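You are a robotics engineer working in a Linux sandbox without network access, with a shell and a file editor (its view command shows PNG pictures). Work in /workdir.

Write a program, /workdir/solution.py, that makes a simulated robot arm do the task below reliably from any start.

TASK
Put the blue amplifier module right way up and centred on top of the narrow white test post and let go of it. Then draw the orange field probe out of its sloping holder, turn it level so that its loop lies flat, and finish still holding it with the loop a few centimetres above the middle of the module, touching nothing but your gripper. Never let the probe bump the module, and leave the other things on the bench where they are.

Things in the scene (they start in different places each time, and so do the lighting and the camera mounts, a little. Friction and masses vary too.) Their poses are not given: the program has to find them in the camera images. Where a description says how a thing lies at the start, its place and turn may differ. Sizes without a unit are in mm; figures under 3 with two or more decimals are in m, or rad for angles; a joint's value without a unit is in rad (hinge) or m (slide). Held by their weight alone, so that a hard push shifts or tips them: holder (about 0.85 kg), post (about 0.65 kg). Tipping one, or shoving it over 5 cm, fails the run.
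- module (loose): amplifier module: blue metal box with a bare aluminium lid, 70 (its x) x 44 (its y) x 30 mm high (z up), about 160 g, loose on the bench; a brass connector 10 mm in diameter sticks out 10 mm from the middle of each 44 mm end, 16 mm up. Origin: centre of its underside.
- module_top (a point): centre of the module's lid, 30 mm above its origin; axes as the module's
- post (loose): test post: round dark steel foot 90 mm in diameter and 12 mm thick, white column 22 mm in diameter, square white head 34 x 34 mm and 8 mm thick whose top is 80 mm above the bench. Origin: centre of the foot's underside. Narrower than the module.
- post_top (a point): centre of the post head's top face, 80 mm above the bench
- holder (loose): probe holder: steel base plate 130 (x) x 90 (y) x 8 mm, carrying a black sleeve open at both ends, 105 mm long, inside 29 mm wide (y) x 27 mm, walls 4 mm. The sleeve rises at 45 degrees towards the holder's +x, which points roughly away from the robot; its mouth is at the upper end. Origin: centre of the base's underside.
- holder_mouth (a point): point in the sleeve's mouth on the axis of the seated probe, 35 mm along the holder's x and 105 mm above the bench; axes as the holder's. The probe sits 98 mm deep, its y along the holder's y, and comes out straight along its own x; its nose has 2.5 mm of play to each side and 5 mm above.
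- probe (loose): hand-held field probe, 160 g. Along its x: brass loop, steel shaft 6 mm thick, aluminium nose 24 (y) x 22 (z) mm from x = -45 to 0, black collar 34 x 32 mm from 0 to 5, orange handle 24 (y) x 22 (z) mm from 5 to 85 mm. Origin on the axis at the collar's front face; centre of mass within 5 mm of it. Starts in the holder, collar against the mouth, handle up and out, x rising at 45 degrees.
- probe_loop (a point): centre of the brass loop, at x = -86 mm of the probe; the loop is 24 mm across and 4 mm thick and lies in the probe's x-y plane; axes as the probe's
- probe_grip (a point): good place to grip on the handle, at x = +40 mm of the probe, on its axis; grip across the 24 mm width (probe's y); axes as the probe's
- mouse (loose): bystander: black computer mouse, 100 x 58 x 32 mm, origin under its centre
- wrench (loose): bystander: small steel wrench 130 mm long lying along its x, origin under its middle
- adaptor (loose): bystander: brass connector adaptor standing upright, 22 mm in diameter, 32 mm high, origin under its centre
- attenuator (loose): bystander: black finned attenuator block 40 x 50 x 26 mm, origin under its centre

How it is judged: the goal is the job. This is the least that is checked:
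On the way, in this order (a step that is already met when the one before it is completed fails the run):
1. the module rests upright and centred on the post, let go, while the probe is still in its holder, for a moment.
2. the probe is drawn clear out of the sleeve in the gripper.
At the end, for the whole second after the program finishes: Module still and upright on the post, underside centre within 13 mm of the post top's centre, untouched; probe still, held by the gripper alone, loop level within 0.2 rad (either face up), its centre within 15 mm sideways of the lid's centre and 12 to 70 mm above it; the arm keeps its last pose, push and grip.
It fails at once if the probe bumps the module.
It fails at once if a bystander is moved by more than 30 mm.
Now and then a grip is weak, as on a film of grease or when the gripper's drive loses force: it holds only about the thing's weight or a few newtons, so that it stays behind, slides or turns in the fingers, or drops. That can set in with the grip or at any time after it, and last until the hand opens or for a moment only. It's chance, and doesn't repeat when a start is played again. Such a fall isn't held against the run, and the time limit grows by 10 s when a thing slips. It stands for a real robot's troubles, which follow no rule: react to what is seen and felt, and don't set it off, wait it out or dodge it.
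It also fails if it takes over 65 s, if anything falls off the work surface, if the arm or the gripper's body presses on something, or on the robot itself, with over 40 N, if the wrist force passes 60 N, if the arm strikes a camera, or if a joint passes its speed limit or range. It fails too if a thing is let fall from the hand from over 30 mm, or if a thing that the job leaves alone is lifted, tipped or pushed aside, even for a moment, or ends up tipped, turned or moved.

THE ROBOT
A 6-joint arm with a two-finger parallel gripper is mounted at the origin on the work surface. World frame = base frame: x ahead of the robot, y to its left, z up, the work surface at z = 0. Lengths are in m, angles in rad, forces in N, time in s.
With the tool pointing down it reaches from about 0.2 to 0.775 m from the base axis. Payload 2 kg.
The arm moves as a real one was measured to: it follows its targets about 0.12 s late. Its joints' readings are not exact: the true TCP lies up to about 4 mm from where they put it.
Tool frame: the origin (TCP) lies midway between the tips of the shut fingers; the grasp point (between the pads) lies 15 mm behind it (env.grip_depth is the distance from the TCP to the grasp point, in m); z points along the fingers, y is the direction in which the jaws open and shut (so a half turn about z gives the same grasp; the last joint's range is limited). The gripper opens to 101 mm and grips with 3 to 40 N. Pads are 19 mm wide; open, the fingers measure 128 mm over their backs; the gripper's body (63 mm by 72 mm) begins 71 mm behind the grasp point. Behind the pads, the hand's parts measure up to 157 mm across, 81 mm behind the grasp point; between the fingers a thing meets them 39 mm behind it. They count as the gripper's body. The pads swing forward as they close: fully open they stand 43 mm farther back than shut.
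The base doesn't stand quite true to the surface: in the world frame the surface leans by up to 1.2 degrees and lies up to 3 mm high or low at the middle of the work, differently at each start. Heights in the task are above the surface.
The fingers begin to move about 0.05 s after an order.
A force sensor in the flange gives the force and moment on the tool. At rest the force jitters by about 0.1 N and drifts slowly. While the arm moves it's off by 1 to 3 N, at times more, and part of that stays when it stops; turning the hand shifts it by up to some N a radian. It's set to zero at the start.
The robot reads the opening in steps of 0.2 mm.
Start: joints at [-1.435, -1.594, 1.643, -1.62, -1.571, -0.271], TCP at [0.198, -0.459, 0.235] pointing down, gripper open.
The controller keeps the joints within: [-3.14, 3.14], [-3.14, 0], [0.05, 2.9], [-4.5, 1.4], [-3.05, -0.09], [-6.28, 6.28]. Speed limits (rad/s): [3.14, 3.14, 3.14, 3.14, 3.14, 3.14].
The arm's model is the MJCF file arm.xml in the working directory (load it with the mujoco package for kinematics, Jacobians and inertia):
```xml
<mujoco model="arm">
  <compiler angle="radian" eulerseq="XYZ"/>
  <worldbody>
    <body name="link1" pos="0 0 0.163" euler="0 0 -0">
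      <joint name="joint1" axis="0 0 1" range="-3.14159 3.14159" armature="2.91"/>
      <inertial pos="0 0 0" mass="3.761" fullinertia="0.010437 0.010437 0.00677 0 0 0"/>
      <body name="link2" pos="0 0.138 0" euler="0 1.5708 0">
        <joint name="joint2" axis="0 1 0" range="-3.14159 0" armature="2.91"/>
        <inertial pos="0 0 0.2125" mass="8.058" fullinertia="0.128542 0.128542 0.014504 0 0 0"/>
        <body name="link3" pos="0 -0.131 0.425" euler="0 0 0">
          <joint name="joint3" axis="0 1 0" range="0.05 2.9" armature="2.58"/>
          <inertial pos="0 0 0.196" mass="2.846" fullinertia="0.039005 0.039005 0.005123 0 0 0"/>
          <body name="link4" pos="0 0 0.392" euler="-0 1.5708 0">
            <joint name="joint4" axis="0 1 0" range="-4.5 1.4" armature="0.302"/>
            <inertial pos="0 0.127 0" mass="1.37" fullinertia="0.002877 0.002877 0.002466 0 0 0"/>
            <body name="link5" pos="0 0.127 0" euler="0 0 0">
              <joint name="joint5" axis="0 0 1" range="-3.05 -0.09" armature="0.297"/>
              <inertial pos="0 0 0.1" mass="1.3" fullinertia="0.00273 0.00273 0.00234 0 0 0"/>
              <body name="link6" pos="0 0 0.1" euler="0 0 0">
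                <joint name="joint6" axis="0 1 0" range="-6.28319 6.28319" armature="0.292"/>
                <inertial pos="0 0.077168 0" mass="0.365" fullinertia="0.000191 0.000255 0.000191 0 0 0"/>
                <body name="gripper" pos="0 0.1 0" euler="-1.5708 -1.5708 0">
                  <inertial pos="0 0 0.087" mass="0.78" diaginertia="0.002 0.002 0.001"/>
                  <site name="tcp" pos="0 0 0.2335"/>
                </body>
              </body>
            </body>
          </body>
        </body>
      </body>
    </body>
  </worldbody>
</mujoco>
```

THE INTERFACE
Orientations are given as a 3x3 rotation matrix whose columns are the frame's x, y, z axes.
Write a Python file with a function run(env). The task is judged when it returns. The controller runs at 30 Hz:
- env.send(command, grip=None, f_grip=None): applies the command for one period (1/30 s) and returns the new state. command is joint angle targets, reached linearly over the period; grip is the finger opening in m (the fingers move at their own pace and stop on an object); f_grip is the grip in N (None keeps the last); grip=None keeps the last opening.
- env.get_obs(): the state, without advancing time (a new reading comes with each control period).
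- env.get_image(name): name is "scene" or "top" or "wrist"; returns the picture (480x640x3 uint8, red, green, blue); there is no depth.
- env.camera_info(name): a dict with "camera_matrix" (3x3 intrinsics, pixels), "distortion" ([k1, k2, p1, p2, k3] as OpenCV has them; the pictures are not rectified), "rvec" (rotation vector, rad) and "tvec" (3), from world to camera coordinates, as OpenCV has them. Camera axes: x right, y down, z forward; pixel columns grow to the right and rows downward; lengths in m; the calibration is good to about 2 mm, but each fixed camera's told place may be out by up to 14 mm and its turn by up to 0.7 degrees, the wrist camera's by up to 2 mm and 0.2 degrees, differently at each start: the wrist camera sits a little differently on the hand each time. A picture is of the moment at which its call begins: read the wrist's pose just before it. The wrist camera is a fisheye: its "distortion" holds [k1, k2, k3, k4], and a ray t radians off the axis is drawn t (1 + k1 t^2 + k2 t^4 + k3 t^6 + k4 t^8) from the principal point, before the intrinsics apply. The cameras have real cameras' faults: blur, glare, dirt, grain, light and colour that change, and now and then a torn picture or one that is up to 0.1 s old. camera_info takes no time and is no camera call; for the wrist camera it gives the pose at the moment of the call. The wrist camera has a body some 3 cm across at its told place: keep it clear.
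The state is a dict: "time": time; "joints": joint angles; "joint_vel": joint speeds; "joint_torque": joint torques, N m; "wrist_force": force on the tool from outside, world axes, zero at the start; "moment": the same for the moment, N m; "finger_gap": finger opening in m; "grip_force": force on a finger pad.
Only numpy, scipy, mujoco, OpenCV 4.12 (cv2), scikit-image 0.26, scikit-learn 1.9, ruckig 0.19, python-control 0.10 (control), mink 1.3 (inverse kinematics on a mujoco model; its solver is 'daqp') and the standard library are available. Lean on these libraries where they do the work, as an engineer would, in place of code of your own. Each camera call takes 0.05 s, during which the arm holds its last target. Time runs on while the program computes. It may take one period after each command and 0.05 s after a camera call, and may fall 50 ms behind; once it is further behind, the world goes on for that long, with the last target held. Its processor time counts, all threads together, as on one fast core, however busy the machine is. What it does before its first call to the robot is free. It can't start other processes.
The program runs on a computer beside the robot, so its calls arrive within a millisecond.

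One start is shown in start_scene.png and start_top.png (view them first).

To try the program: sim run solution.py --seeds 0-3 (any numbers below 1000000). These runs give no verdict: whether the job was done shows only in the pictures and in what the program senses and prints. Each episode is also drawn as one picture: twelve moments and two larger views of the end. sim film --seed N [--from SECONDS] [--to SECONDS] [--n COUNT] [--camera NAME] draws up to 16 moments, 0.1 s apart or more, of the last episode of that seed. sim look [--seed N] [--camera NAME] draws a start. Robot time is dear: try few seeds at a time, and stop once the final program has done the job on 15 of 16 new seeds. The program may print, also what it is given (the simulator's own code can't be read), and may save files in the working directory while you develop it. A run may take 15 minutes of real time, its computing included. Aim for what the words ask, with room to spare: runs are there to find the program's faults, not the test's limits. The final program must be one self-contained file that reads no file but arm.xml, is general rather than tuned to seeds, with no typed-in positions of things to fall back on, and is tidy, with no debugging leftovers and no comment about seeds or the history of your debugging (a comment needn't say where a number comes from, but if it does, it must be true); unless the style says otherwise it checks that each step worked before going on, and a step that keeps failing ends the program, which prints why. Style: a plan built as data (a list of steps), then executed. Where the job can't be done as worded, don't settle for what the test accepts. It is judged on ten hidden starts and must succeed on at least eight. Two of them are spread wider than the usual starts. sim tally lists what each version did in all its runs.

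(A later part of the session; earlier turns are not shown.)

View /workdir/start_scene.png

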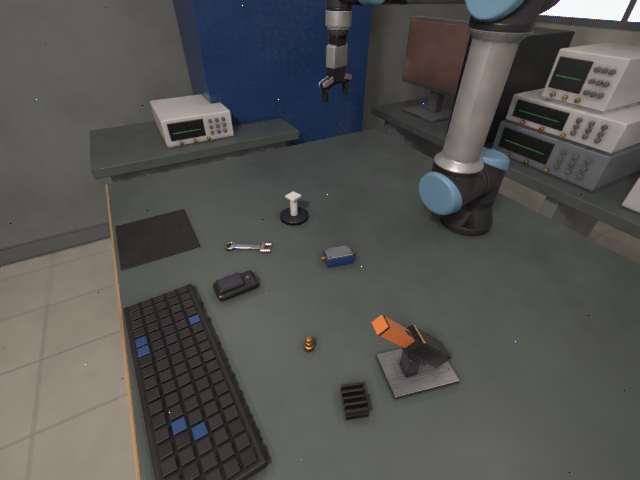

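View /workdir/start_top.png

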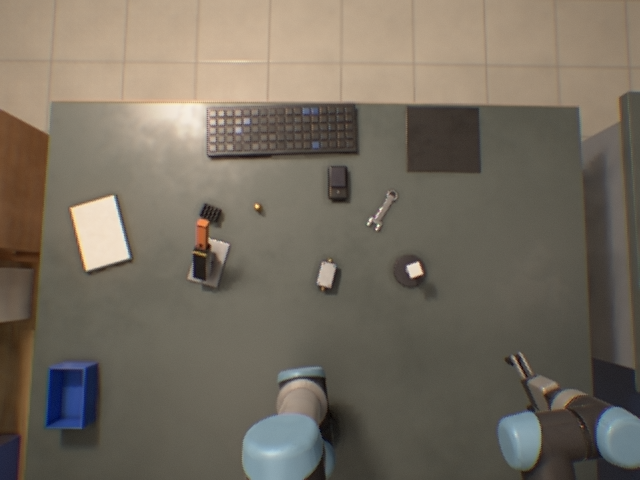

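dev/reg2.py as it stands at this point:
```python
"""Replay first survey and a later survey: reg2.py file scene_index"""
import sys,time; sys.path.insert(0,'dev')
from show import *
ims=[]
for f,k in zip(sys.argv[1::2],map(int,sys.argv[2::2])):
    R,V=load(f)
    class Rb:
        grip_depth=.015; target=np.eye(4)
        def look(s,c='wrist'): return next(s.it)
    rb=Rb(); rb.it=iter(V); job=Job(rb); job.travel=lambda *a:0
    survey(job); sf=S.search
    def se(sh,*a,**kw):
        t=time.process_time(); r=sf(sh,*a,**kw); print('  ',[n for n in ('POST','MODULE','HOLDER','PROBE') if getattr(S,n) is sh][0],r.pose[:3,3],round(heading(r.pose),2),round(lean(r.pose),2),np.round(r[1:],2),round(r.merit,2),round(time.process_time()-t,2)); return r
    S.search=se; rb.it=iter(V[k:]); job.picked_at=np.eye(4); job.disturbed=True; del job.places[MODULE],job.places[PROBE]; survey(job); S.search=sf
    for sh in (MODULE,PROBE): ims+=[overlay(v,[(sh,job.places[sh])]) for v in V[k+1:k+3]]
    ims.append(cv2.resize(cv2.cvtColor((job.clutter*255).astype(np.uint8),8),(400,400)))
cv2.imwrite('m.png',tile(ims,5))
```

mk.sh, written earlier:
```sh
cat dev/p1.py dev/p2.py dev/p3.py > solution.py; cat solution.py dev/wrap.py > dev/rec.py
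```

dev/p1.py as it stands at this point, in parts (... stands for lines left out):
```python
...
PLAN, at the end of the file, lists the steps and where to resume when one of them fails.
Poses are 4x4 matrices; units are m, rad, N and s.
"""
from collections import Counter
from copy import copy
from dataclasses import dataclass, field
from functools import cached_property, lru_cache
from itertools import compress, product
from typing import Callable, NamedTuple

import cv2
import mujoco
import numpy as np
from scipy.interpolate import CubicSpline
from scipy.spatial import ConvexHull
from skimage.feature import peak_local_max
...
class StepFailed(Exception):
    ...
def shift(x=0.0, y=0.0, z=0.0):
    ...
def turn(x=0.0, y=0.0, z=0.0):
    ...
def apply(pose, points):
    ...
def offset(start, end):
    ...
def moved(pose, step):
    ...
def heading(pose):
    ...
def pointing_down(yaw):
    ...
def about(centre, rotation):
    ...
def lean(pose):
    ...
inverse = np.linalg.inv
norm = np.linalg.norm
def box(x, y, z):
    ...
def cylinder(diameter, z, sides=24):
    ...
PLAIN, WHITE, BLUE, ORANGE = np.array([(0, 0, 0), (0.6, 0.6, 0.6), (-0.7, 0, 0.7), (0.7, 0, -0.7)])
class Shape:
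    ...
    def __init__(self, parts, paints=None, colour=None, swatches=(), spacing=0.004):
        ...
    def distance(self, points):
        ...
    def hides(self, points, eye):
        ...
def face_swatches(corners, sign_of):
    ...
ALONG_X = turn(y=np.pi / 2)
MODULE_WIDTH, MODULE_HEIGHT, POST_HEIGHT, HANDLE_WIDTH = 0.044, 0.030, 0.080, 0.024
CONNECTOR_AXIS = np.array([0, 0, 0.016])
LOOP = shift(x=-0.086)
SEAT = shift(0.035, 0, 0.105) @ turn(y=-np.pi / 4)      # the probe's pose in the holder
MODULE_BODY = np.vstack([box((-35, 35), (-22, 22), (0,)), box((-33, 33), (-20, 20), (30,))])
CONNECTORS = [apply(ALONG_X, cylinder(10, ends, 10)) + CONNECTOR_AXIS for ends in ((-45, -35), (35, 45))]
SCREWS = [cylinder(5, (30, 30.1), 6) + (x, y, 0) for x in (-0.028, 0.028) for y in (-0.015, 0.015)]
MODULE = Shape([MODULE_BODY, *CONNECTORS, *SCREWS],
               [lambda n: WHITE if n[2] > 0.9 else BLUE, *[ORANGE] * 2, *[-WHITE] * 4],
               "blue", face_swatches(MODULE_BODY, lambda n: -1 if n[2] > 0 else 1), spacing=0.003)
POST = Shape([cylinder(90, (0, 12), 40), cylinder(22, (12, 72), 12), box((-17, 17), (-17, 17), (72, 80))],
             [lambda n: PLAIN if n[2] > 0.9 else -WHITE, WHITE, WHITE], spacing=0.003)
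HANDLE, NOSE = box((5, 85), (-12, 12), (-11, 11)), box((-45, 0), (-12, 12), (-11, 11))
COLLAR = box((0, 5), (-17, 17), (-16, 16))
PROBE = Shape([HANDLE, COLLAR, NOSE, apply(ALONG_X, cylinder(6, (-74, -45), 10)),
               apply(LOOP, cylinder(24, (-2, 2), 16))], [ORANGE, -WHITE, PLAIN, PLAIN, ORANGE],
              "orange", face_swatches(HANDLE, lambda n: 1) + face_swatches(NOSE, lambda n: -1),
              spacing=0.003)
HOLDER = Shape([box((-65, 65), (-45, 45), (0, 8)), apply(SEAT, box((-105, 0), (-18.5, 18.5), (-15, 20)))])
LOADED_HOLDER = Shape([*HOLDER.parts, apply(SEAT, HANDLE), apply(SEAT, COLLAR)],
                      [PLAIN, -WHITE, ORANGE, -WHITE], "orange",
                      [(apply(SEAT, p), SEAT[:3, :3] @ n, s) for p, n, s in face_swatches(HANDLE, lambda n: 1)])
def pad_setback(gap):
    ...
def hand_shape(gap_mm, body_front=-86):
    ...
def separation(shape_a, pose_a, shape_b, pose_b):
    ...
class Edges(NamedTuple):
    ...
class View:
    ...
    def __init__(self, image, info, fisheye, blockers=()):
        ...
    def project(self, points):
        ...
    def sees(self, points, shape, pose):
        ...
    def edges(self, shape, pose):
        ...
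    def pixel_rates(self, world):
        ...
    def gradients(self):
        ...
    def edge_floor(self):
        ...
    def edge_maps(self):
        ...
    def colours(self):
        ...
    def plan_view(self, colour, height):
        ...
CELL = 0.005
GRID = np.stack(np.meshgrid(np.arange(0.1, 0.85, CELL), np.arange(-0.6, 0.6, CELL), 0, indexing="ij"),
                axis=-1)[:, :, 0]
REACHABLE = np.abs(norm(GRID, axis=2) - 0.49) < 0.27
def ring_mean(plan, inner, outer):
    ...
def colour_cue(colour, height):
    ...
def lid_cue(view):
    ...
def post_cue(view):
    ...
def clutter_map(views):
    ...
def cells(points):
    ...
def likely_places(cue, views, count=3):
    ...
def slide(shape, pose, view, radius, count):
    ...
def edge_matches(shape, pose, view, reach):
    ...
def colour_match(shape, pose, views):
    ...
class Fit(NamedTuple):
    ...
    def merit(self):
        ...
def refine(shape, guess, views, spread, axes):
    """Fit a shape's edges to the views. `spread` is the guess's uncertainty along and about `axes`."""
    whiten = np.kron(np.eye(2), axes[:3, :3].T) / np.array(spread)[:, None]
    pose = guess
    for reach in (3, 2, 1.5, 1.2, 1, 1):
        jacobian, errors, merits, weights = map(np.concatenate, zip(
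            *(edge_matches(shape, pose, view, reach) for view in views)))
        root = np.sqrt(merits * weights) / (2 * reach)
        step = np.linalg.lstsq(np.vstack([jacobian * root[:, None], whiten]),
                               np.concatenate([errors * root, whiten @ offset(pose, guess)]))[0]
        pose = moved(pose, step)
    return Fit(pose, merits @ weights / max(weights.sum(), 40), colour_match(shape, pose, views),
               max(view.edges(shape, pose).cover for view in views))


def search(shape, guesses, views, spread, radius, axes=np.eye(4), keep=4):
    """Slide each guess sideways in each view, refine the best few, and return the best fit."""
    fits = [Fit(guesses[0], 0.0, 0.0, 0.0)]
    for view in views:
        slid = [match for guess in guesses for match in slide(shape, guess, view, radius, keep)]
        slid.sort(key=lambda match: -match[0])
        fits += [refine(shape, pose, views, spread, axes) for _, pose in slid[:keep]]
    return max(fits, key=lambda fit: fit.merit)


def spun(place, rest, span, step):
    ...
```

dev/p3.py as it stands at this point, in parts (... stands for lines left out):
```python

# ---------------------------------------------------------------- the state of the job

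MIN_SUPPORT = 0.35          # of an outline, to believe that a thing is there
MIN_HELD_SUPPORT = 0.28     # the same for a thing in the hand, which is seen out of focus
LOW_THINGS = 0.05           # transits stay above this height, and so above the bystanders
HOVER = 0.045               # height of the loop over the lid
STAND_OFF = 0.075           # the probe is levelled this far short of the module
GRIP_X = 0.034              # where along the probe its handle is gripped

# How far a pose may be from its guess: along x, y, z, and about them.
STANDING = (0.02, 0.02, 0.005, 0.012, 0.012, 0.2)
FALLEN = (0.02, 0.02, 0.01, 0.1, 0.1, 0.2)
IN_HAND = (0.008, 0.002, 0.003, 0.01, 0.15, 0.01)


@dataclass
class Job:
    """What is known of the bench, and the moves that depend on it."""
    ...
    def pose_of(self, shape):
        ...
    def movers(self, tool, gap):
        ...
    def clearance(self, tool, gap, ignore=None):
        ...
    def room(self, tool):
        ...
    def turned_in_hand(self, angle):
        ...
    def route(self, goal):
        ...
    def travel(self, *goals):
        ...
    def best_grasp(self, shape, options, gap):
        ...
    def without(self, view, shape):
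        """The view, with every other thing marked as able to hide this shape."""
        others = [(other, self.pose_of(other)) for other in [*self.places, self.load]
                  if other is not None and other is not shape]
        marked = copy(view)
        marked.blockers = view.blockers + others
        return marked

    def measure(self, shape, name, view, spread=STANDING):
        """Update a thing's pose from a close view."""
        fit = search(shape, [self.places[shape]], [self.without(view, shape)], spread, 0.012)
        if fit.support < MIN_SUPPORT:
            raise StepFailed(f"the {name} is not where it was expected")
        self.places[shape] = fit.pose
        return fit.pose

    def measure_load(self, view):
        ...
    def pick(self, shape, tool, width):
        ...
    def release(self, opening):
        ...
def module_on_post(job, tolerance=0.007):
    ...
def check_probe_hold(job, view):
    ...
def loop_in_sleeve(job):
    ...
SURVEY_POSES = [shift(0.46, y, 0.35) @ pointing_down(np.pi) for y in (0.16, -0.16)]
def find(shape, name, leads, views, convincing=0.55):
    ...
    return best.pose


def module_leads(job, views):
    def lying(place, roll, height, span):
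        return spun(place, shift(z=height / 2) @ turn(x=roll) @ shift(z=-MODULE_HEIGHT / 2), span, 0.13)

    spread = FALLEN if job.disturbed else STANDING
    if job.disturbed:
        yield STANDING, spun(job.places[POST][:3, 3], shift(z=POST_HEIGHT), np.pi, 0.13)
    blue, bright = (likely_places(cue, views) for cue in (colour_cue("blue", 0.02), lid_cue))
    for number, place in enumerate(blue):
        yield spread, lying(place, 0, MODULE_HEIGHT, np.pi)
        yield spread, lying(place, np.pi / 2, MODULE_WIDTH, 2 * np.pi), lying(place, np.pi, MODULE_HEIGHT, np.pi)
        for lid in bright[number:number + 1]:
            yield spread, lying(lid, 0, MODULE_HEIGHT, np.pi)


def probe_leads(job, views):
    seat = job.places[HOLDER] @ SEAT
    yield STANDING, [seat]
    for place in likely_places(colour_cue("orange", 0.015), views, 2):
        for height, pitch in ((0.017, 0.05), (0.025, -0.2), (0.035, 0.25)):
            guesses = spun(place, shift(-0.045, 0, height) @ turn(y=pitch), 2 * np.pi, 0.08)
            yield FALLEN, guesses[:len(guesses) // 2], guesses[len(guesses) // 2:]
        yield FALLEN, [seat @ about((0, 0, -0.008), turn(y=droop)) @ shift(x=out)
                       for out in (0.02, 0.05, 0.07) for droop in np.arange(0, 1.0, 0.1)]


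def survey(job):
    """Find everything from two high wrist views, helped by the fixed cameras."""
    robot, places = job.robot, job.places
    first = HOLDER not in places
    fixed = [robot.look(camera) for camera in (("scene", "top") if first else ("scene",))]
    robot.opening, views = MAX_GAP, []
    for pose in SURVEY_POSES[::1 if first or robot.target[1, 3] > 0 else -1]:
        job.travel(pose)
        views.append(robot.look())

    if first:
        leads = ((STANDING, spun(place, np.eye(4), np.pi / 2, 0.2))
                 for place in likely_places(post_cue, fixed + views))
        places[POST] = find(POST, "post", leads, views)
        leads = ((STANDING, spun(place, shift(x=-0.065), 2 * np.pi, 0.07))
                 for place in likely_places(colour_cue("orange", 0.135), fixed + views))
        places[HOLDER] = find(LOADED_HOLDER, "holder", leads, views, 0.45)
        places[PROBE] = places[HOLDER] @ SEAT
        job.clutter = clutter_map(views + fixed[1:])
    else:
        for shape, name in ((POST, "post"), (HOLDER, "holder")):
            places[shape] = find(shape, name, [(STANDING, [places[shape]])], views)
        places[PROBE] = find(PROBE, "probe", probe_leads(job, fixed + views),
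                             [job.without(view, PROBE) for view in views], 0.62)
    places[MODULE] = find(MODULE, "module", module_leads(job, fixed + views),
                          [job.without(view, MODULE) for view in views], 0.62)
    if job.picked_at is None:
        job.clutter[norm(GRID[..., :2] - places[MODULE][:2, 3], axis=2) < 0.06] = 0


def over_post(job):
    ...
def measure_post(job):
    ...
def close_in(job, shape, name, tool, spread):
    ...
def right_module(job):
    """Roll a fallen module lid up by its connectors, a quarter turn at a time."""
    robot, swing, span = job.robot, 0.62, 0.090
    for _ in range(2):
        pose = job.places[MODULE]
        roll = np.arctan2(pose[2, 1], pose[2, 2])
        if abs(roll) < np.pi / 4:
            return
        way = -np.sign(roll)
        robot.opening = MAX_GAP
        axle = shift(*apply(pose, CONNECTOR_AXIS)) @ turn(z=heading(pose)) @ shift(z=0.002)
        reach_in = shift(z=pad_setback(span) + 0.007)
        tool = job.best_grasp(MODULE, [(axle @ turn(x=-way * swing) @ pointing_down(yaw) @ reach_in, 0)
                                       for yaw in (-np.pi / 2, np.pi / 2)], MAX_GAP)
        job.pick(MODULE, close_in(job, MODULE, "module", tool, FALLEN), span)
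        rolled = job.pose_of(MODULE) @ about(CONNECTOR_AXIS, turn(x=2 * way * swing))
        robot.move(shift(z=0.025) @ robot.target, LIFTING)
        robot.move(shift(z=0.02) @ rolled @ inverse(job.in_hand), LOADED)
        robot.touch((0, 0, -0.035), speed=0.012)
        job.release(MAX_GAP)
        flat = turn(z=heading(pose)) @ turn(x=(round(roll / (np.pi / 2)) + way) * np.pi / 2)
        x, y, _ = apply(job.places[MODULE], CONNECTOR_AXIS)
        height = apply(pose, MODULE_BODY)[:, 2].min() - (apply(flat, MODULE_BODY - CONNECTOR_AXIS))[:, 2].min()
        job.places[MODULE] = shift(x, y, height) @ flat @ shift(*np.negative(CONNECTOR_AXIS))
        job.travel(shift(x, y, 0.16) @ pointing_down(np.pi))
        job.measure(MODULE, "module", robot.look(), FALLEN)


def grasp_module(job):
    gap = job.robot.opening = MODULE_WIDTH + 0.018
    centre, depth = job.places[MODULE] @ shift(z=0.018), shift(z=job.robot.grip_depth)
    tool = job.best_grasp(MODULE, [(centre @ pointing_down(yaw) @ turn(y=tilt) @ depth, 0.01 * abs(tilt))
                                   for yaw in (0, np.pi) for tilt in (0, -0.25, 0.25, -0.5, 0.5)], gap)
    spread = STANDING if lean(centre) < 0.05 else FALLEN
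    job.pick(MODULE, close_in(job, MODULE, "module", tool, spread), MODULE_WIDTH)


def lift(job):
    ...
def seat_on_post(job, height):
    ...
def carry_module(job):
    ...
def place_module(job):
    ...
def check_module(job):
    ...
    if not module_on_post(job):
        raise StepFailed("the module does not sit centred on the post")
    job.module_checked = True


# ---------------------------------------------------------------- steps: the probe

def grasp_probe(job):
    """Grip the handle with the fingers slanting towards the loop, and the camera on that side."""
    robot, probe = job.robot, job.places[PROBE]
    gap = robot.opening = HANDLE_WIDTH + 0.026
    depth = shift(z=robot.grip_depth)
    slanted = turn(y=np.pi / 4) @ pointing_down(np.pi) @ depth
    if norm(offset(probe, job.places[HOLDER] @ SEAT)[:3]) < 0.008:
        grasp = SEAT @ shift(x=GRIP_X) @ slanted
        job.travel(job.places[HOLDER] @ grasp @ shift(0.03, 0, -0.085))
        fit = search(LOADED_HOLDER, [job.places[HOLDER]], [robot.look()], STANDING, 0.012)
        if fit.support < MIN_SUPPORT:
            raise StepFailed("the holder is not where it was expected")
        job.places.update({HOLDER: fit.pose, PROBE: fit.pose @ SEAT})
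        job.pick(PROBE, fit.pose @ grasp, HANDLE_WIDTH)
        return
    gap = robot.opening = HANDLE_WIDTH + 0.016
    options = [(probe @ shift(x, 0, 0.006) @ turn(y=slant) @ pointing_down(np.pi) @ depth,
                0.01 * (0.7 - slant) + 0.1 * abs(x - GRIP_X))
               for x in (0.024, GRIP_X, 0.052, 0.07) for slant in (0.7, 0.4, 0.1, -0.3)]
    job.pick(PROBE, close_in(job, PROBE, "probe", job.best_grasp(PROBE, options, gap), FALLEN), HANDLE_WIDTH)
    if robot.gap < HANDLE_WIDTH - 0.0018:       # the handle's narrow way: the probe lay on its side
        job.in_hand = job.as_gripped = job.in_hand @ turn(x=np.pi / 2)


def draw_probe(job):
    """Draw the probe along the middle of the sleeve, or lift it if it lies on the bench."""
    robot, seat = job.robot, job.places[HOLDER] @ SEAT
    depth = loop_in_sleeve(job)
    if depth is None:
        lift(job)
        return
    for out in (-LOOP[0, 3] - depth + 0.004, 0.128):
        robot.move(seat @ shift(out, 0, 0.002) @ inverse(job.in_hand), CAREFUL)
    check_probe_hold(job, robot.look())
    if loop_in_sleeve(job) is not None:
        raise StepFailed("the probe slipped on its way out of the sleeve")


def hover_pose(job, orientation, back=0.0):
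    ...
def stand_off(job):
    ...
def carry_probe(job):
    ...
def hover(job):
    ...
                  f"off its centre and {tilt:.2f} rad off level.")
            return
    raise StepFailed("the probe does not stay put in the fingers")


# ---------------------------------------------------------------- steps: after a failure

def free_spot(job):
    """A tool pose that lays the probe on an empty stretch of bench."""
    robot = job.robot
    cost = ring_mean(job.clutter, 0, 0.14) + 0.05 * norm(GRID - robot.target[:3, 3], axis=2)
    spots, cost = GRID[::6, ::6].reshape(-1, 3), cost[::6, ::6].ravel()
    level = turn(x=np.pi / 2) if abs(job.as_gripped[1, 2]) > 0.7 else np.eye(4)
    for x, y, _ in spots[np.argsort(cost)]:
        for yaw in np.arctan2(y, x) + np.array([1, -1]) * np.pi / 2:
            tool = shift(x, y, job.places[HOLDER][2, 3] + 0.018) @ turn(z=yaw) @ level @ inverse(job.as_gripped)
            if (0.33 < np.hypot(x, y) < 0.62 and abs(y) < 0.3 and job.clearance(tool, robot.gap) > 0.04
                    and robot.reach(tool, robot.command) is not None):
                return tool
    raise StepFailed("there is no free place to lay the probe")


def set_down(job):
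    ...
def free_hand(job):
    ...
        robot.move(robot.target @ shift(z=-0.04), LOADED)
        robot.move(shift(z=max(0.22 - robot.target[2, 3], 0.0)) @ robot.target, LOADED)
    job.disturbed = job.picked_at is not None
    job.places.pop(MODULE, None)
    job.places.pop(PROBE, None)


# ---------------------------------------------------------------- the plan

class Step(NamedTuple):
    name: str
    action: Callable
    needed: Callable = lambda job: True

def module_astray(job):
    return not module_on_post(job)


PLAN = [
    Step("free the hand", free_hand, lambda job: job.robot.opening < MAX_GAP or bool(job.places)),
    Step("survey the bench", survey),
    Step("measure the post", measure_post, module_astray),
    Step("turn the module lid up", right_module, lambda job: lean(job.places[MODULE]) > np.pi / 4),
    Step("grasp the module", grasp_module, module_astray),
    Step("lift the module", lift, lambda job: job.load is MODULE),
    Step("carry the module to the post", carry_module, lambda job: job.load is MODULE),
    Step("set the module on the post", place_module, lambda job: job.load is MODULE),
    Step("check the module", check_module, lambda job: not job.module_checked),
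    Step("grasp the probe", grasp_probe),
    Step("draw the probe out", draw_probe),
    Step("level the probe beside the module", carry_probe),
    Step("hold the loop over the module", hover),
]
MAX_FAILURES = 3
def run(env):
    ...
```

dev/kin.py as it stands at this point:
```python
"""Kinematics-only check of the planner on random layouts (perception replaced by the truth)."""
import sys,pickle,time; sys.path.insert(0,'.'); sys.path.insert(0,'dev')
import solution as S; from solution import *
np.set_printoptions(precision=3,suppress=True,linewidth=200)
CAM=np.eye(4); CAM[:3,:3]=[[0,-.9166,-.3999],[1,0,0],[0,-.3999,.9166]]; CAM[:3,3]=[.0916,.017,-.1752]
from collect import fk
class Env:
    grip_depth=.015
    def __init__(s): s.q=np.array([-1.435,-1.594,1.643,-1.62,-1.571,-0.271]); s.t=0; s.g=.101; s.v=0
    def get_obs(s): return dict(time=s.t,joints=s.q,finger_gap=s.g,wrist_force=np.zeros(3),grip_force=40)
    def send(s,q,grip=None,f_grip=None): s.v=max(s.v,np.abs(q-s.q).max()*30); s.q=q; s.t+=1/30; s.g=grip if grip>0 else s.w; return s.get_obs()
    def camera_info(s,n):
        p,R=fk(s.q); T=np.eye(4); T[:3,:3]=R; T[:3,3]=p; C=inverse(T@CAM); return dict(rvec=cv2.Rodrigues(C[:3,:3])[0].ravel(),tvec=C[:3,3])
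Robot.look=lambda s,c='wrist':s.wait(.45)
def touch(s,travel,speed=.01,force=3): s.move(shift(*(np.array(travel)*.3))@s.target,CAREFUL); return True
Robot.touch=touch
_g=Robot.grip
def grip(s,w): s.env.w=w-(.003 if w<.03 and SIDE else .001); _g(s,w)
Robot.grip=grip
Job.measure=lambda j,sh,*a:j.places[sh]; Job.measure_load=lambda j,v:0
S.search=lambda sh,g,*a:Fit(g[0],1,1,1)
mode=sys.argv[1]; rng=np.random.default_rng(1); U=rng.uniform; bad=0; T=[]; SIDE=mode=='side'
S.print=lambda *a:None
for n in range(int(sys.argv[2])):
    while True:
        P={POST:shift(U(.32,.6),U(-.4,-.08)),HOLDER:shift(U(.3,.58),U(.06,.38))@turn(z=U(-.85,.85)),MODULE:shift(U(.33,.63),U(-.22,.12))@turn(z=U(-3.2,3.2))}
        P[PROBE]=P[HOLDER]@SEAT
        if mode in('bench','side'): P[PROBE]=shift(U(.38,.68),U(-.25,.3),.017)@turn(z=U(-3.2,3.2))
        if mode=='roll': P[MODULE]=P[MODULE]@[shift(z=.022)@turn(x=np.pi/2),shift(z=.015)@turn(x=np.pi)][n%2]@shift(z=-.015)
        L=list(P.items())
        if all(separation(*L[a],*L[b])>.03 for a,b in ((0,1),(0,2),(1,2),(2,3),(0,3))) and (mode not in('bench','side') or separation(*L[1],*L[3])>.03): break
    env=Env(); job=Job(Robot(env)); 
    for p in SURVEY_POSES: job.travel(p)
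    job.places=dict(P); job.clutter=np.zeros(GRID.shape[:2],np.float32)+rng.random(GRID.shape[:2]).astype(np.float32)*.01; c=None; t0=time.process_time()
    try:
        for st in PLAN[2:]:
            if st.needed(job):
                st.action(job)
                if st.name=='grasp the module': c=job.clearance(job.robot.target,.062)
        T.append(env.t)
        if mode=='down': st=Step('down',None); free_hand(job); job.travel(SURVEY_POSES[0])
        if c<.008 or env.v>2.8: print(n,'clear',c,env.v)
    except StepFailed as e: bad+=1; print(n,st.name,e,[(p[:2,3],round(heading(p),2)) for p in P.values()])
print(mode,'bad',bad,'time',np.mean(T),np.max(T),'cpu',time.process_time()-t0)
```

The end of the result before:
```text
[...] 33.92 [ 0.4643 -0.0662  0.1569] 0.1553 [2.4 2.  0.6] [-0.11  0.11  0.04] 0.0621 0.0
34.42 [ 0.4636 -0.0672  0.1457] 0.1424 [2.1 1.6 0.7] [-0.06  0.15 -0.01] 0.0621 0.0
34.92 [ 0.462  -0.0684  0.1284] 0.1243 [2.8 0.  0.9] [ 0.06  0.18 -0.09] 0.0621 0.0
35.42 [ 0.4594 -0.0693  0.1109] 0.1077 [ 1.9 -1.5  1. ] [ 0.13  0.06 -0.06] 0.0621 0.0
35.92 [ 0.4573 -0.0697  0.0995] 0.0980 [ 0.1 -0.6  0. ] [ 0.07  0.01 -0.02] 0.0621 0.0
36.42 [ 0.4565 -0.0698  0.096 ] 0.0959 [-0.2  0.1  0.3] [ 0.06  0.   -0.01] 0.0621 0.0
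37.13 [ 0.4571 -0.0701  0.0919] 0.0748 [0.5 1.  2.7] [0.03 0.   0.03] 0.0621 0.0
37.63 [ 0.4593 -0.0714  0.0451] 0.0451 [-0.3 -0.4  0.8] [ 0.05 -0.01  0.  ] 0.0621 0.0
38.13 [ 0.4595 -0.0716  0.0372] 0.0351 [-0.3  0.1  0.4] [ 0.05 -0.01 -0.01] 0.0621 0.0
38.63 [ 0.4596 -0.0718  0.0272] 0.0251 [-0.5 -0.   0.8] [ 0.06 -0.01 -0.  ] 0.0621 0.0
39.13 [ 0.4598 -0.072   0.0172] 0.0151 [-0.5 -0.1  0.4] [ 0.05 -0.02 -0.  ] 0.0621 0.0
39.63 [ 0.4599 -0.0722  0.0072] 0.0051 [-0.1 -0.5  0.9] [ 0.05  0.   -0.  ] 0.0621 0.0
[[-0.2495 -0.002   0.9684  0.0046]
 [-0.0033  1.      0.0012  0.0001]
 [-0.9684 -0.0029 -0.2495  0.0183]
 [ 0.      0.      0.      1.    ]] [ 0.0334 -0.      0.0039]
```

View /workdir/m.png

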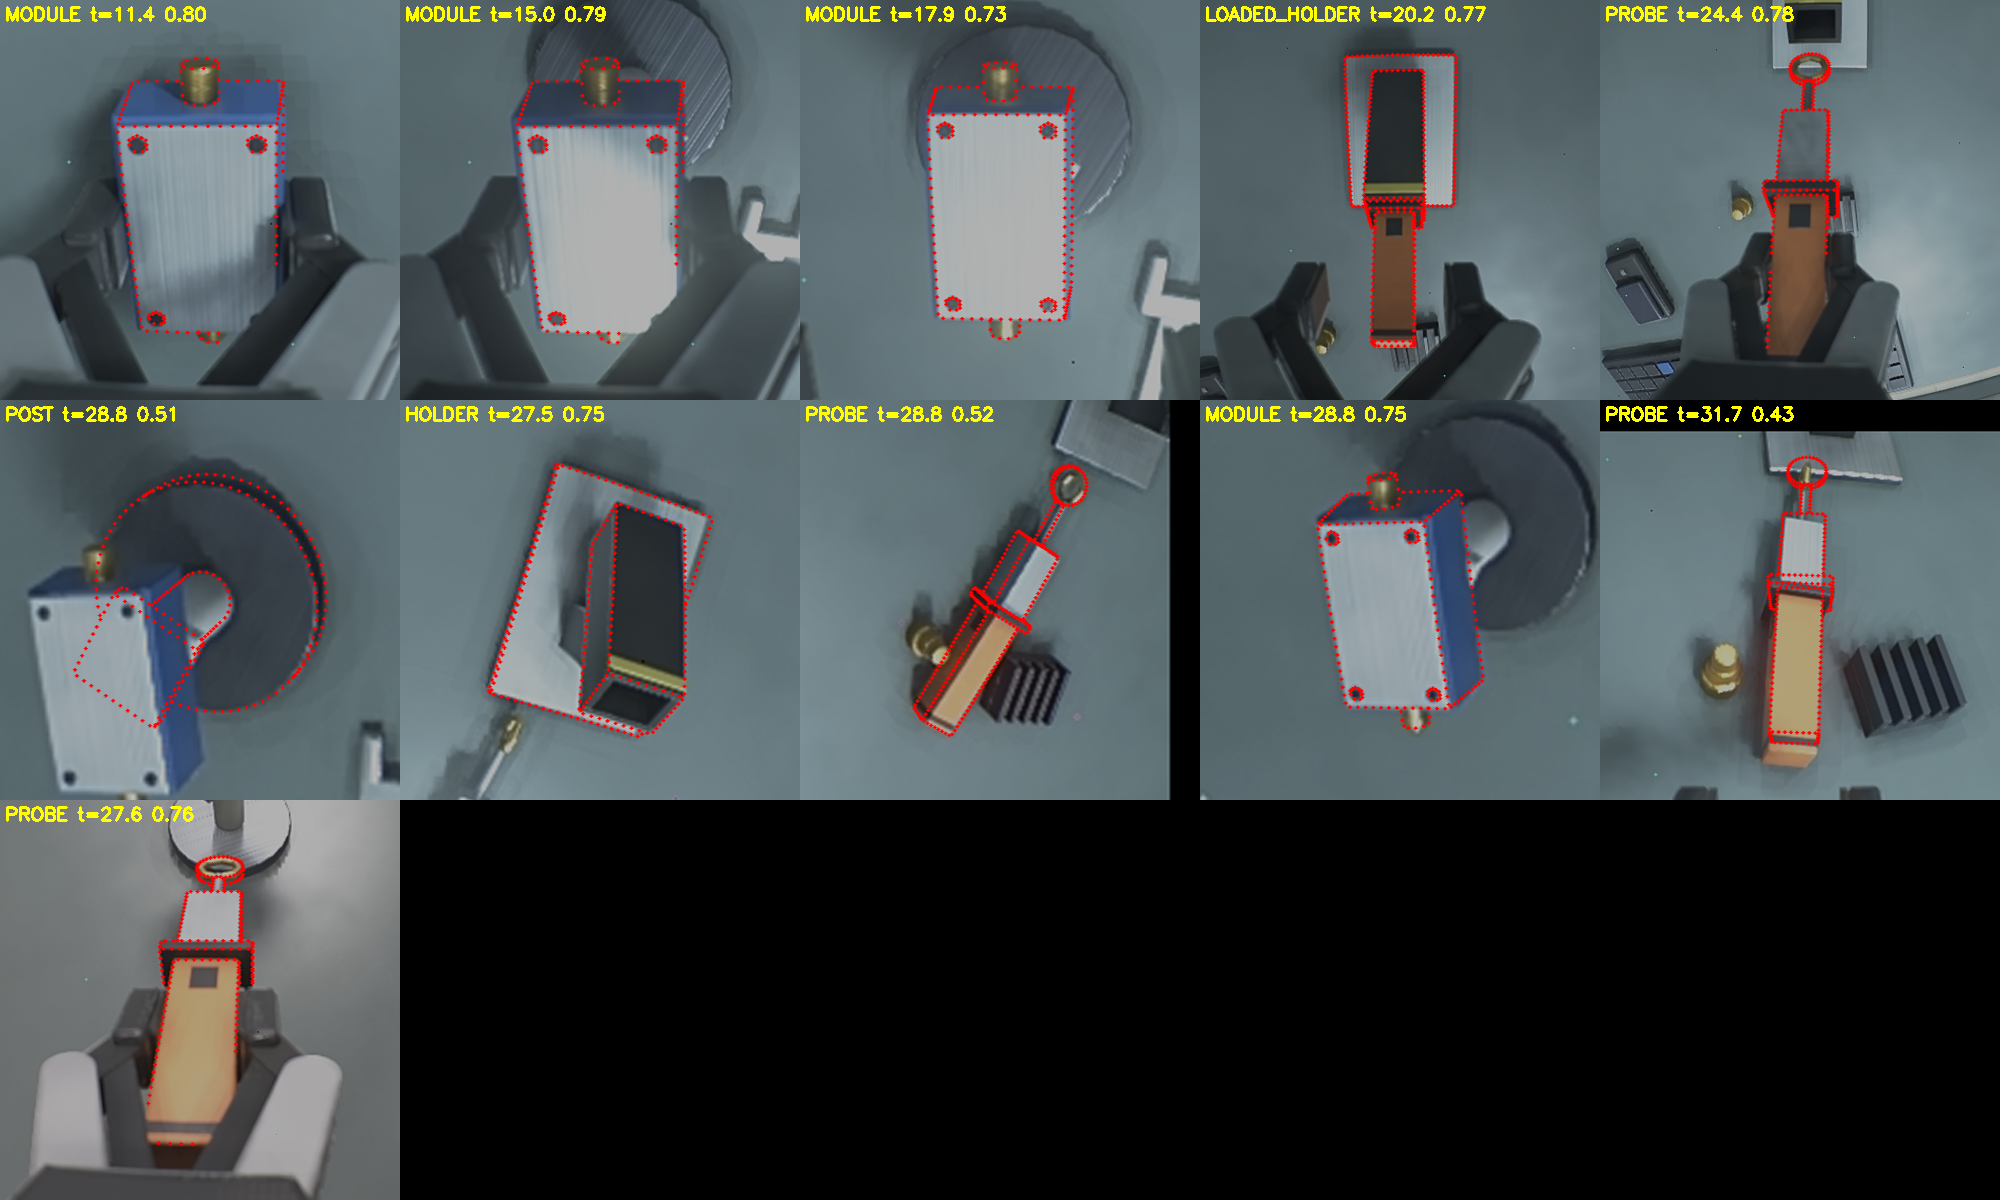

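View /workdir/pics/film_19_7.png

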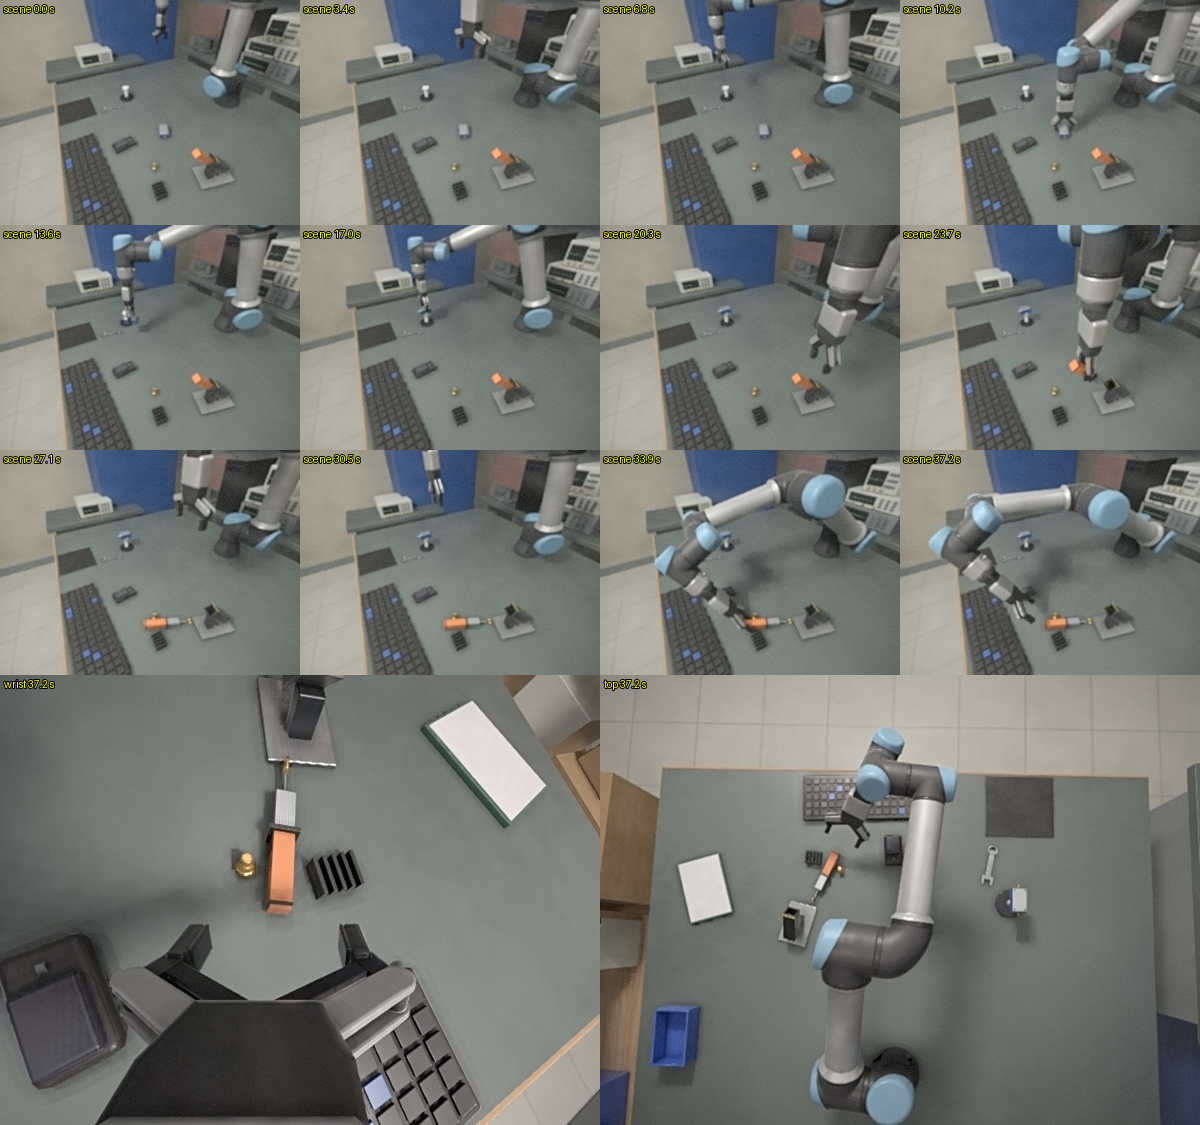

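```bash
cd /workdir; python - <<'E'
def rep(a,b,new):
    global s
    i=s.index(a); j=s.index(b,i); s=s[:i]+new+s[j:]
def sub(a,b):
    global s
    assert a in s,a; s=s.replace(a,b)
s=open('dev/p1.py').read()
sub("radius, axes=np.eye(4), keep=4):","radius, axes=None, keep=4):")
sub('''uncertainty along and about `axes`."""
''','''uncertainty along and about `axes`,
    which by default are level and follow the guess's heading."""
    axes = turn(z=heading(guess)) if axes is None else axes
''')
open('dev/p1.py','w').write(s)

s=open('dev/p3.py').read()
sub("FALLEN = (0.02, 0.02, 0.01, 0.1, 0.1, 0.2)","FALLEN = (0.02, 0.02, 0.007, 0.04, 0.1, 0.2)")
sub("HOVER = 0.045 ","HOVER = 0.048 ")
rep("    def measure(self","        if fit.support < MIN_SUPPORT",'''    def measure(self, shape, name, view, spread=STANDING):
        """Update a thing's pose from a close view."""
        fit = search(shape, [self.places[shape]], [self.without(view, shape)], spread, 0.016)
''')
sub('''            yield FALLEN, guesses[:len(guesses) // 2], guesses[len(guesses) // 2:]
''','''            on_side = [guess @ turn(x=np.pi / 2) for guess in guesses]
            half = len(guesses) // 2
            yield FALLEN, guesses[:half], guesses[half:], on_side[:half], on_side[half:]
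''')
sub("places[shape] = find(shape, name, [(STANDING, [places[shape]])], views)","places[shape] = find(shape, name, [(STANDING, [places[shape]])],\n                                 [job.without(view, shape) for view in views])")
rep("        job.travel(shift(x, y, 0.16)","\n\ndef grasp_module","")
sub("    spread = STANDING if lean(centre) < 0.05 else FALLEN\n","    spread = FALLEN if job.disturbed else STANDING\n")
rep("def grasp_probe","def draw_probe",'''def on_handle(job, x, slant):
    """The tool in the probe's frame: fingers slanting towards the loop, the camera on that side."""
    return shift(x=x) @ turn(y=slant) @ pointing_down(np.pi) @ shift(z=job.robot.grip_depth)


def probe_seated(job):
    return PROBE in job.places and norm(offset(job.places[PROBE], job.places[HOLDER] @ SEAT)[:3]) < 0.012


def grasp_seated_probe(job):
    """A steep slant puts the handle near the finger links, which stop a slipping probe's swing."""
    robot, holder = job.robot, job.places[HOLDER]
    robot.opening = HANDLE_WIDTH + 0.026
    for slant in (0.96, 0.78, 0.6, 0.4):
        grasp = on_handle(job, GRIP_X, slant)
        joints = robot.reach(holder @ SEAT @ shift(x=DRAW + 0.01) @ grasp, robot.command)
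        if joints is not None and joints[2] > 0.45:
            break
    job.travel(holder @ SEAT @ grasp @ shift(0.03, 0, -0.085))
    fit = search(LOADED_HOLDER, [holder], [robot.look()], STANDING, 0.016)
    if fit.support < MIN_SUPPORT:
        raise StepFailed("the holder is not where it was expected")
    job.places.update({HOLDER: fit.pose, PROBE: fit.pose @ SEAT})
    job.pick(PROBE, fit.pose @ SEAT @ grasp, HANDLE_WIDTH)


def grasp_fallen_probe(job):
    robot, probe = job.robot, job.places[PROBE]
    gap = robot.opening = HANDLE_WIDTH + 0.016
    face_up = probe @ turn(x=-np.pi / 2) if lean(probe) > 1.1 else probe
    options = [(face_up @ shift(z=0.005) @ on_handle(job, x, slant), 0.01 * (0.7 - slant) + 0.1 * abs(x - GRIP_X))
               for x in (0.024, GRIP_X, 0.05, 0.066) for slant in (0.7, 0.4, 0.1, -0.3)]
    job.pick(PROBE, close_in(job, PROBE, "probe", job.best_grasp(PROBE, options, gap), FALLEN), HANDLE_WIDTH)
    # The handle is 2 mm thinner than it is wide, so the fingers tell which way it really lay.
    if (robot.gap < HANDLE_WIDTH - 0.0018) != (lean(probe) > 1.1):
        job.in_hand = job.as_gripped = job.in_hand @ turn(x=np.pi / 2)


''')
sub("+ 0.004, 0.128):","+ 0.004, DRAW):")
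sub("GRIP_X = 0.034 ","DRAW = 0.128                # how far the probe is drawn to clear the sleeve\nGRIP_X = 0.034 ")
sub('''    Step("grasp the probe", grasp_probe),''','''    Step("grasp the probe in its holder", grasp_seated_probe, probe_seated),
    Step("grasp the fallen probe", grasp_fallen_probe, lambda job: job.load is None),''')
rep("def free_spot","# ---------------------------------------------------------------- the plan",'''def free_spots(job):
    """Tool poses that lay the probe on an empty stretch of bench, the best first."""
    robot = job.robot
    cost = ring_mean(job.clutter, 0, 0.14) + 0.05 * norm(GRID - robot.target[:3, 3], axis=2)
    spots, cost = GRID[::8, ::8].reshape(-1, 3), cost[::8, ::8].ravel()
    level = turn(x=np.pi / 2) if abs(job.as_gripped[1, 2]) > 0.7 else np.eye(4)
    for (x, y, _), side in product(spots[np.argsort(cost)], (1, -1)):
        lying = shift(x, y, job.places[HOLDER][2, 3] + 0.018) @ turn(z=np.arctan2(y, x) + side * np.pi / 2)
        tool = min((lying @ level @ turn(x=face) @ inverse(job.as_gripped) for face in (0, np.pi)),
                   key=lambda pose: pose[2, 2])
        if (0.36 < np.hypot(x, y) < 0.62 and abs(y) < 0.3 and x > 0.33
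                and job.clearance(tool, robot.gap) > 0.05 and robot.reach(tool, robot.command) is not None):
            yield tool


def set_down(job):
    """Put back whatever is still in the fingers, so that it can be gripped afresh."""
    robot, rests = job.robot, [job.picked_at]
    depth = loop_in_sleeve(job) if job.load is PROBE else None
    if depth is not None and depth > -0.01:
        robot.touch(job.picked_at[:3, 3] - robot.target[:3, 3], speed=0.025, force=6)
    else:
        if job.load is PROBE and norm(offset(robot.target, job.picked_at)) > 0.03:
            robot.move(shift(z=0.05) @ robot.target, LOADED)
            rests = list(islice(free_spots(job), 12))
        if not rests:
            raise StepFailed("there is no free place to lay the probe")
        if norm(offset(robot.target, rests[0])) > 0.03:
            job.picked_at = rests[job.travel(*(shift(z=0.10) @ rest for rest in rests))]
            robot.move(shift(z=0.02) @ job.picked_at, CAREFUL)
        robot.touch(job.picked_at[:3, 3] - robot.target[:3, 3] - (0, 0, 0.003), speed=0.012, force=5)
    job.release(min(robot.gap + 0.025, MAX_GAP))


def free_hand(job):
    """End up with open, empty fingers, clear of the things on the bench."""
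    robot = job.robot
    job.disturbed = job.picked_at is not None
    if robot.held_width:
        set_down(job)
    else:
        job.load = None
        robot.set_opening(min(max(robot.gap + 0.008, 0.04), MAX_GAP))
    for retreat in (robot.target @ shift(z=-0.06), shift(z=0.06) @ robot.target):
        if robot.line(robot.command, retreat) is not None:
            robot.move(retreat, LOADED)
            return


''')
open('dev/p3.py','w').write(s)
s=open('dev/p1.py').read(); sub("import compress, product","import compress, islice, product"); open('dev/p1.py','w').write(s)
s=open('dev/kin.py').read()
sub("if mode=='down': st=Step('down',None); free_hand(job); job.travel(SURVEY_POSES[0])","""if mode=='down':
            st=Step('down',None); job.in_hand=job.turned_in_hand(-.35*(n%2)); 
            if n%4<2: stand_off(job)
            free_hand(job); job.travel(SURVEY_POSES[0]); job.robot.opening=.1; grasp_fallen_probe(job); draw_probe(job); carry_probe(job); hover(job)""")
sub("def touch(s,travel,speed=.01,force=3): s.move(shift(*(np.array(travel)*.3))@s.target,CAREFUL); return True","def touch(s,travel,speed=.01,force=3):\n    s.move(shift(*(np.array(travel)*(.35 if speed==.01 else 1)))@s.target,CAREFUL); return speed==.01")
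open('dev/kin.py','w').write(s)
E
sh dev/mk.sh; export OMP_NUM_THREADS=1 OPENBLAS_NUM_THREADS=1; for m in down bench side roll; do python dev/kin.py $m 80 > k_$m.txt 2>&1 & done; wait; tail -n 22 k_*.txt | sed 's/np.float64//g;s/array//g'| cut -c1-220; python dev/reg2.py data/r19634603110.pkl 11
```

```text
==> k_bench.txt <==
bench bad 0 time 24.311250000000367 27.60000000000053 cpu 0.940918081999996

==> k_down.txt <==
20 down the pose is out of reach [(([ 0.355, -0.177]), (0.0)), (([0.443, 0.365]), (-0.64)), (([0.4  , 0.055]), (0.34)), (([0.471, 0.344]), (-0.64))]
53 down there is no clear way to the next pose [(([ 0.412, -0.303]), (0.0)), (([0.578, 0.354]), (0.46)), (([ 0.425, -0.115]), (1.21)), (([0.609, 0.37 ]), (0.46))]
56 down the pose is out of reach [(([ 0.436, -0.127]), (0.0)), (([0.343, 0.256]), (0.44)), (([ 0.568, -0.118]), (-2.03)), (([0.374, 0.271]), (0.44))]
58 down there is no clear way to the next pose [(([ 0.354, -0.201]), (0.0)), (([0.372, 0.221]), (0.4)), (([ 0.507, -0.054]), (2.7)), (([0.405, 0.234]), (0.4))]
69 down there is no clear way to the next pose [(([ 0.357, -0.296]), (0.0)), (([0.474, 0.335]), (-0.8)), (([ 0.602, -0.158]), (2.77)), (([0.498, 0.309]), (-0.8))]
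down bad 5 time 26.875833333333826 30.100000000000655 cpu 1.5748189290000028

==> k_roll.txt <==
3 turn the module lid up there is no clear way to the next pose [(([ 0.562, -0.138]), (0.0)), (([0.39 , 0.138]), (0.0)), (([0.61 , 0.007]), (1.2)), (([0.425, 0.138]), (0.0))]
19 turn the module lid up the pose is out of reach [(([ 0.59 , -0.162]), (0.0)), (([0.404, 0.33 ]), (-0.17)), (([ 0.35, -0.1 ]), (1.84)), (([0.439, 0.324]), (-0.17))]
23 turn the module lid up the pose is out of reach [(([ 0.424, -0.157]), (0.0)), (([0.489, 0.267]), (0.75)), (([ 0.38, -0.02]), (1.83)), (([0.515, 0.291]), (0.75))]
25 turn the module lid up there is no clear way to the next pose [(([ 0.466, -0.375]), (0.0)), (([0.547, 0.113]), (-0.8)), (([ 0.585, -0.1  ]), (0.43)), (([0.572, 0.088]), (-0.8))]
30 turn the module lid up no grasp is within reach [(([ 0.341, -0.365]), (0.0)), (([0.409, 0.094]), (-0.39)), (([ 0.392, -0.064]), (-2.14)), (([0.441, 0.08 ]), (-0.39))]
33 turn the module lid up there is no clear way to the next pose [(([ 0.424, -0.168]), (0.0)), (([0.302, 0.096]), (-0.16)), (([ 0.465, -0.038]), (1.2)), (([0.336, 0.09 ]), (-0.16))]
49 turn the module lid up no grasp is within reach [(([ 0.509, -0.311]), (0.0)), (([0.522, 0.223]), (-0.74)), (([ 0.367, -0.126]), (-2.46)), (([0.547, 0.199]), (-0.74))]
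51 turn the module lid up no grasp is within reach [(([ 0.519, -0.356]), (0.0)), (([0.382, 0.29 ]), (-0.02)), (([ 0.394, -0.109]), (-1.56)), (([0.417, 0.289]), (-0.02))]
53 turn the module lid up the pose is out of reach [(([ 0.412, -0.303]), (0.0)), (([0.578, 0.354]), (0.46)), (([ 0.425, -0.115]), (1.21)), (([0.609, 0.37 ]), (0.46))]
63 turn the module lid up there is no clear way to the next pose [(([ 0.548, -0.17 ]), (0.0)), (([0.331, 0.221]), (-0.5)), (([0.626, 0.105]), (0.97)), (([0.362, 0.205]), (-0.5))]
76 turn the module lid up no grasp is within reach [(([ 0.468, -0.369]), (0.0)), (([0.367, 0.303]), (0.01)), (([ 0.391, -0.063]), (-1.84)), (([0.402, 0.303]), (0.01))]
77 turn the module lid up there is no clear way to the next pose [(([ 0.431, -0.268]), (0.0)), (([0.558, 0.316]), (-0.84)), (([ 0.627, -0.076]), (-1.78)), (([0.582, 0.29 ]), (-0.84))]
roll bad 12 time 36.729411764706356 44.63333333333336 cpu 0.7528299989999994

==> k_side.txt <==
26 level the probe beside the module there is no clear way to the next pose [(([ 0.473, -0.396]), (0.0)), (([0.388, 0.376]), (0.38)), (([ 0.538, -0.136]), (0.66)), (([0.679, 0.1  ]), (-0.02))]
29 level the probe beside the module there is no clear way to the next pose [(([ 0.448, -0.094]), (0.0)), (([0.338, 0.307]), (0.71)), (([ 0.336, -0.006]), (-2.97)), (([0.627, 0.191]), (1.32))]
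51 level the probe beside the module there is no clear way to the next pose [(([ 0.571, -0.253]), (0.0)), (([0.386, 0.236]), (0.22)), (([ 0.497, -0.07 ]), (-1.39)), (([ 0.66 , -0.067]), (-0.78))]
67 level the probe beside the module there is no clear way to the next pose [(([ 0.528, -0.196]), (0.0)), (([0.527, 0.292]), (-0.62)), (([0.467, 0.003]), (0.63)), (([0.679, 0.028]), (0.12))]
68 level the probe beside the module there is no clear way to the next pose [(([ 0.503, -0.257]), (0.0)), (([0.34, 0.37]), (-0.55)), (([ 0.623, -0.068]), (2.6)), (([0.663, 0.21 ]), (-0.25))]
78 level the probe beside the module there is no clear way to the next pose [(([ 0.525, -0.091]), (0.0)), (([0.551, 0.332]), (-0.09)), (([0.445, 0.081]), (-1.9)), (([0.669, 0.105]), (1.14))]
side bad 6 time 26.350450450450918 29.566666666667295 cpu 0.7065607989999876
   POST [ 0.5206 -0.3478  0.001 ] 0.99 0.01 [0.51 0.   0.79] 0.51 0.72
   HOLDER [0.4451 0.3203 0.0065] -0.25 0.04 [0.75 0.   0.93] 0.75 0.62
   PROBE [0.4373 0.2685 0.1126] -0.32 0.8 [ 0.24 -0.11  0.81] 0.22 0.38
   PROBE [0.5995 0.233  0.0163] 0.01 0.07 [0.21 0.59 0.86] 0.36 0.98
   PROBE [0.5944 0.2352 0.0265] -0.41 0.05 [0.48 0.69 0.87] 0.65 0.95
   PROBE [0.5978 0.2325 0.0175] 0.01 1.54 [0.2  0.6  0.86] 0.35 0.98
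   PROBE [0.5948 0.235  0.0272] -0.43 1.61 [0.56 0.69 0.88] 0.73 0.96
   MODULE [ 0.5229 -0.35    0.0793] 3.13 0.0 [0.75 0.83 0.92] 0.96 0.46
```

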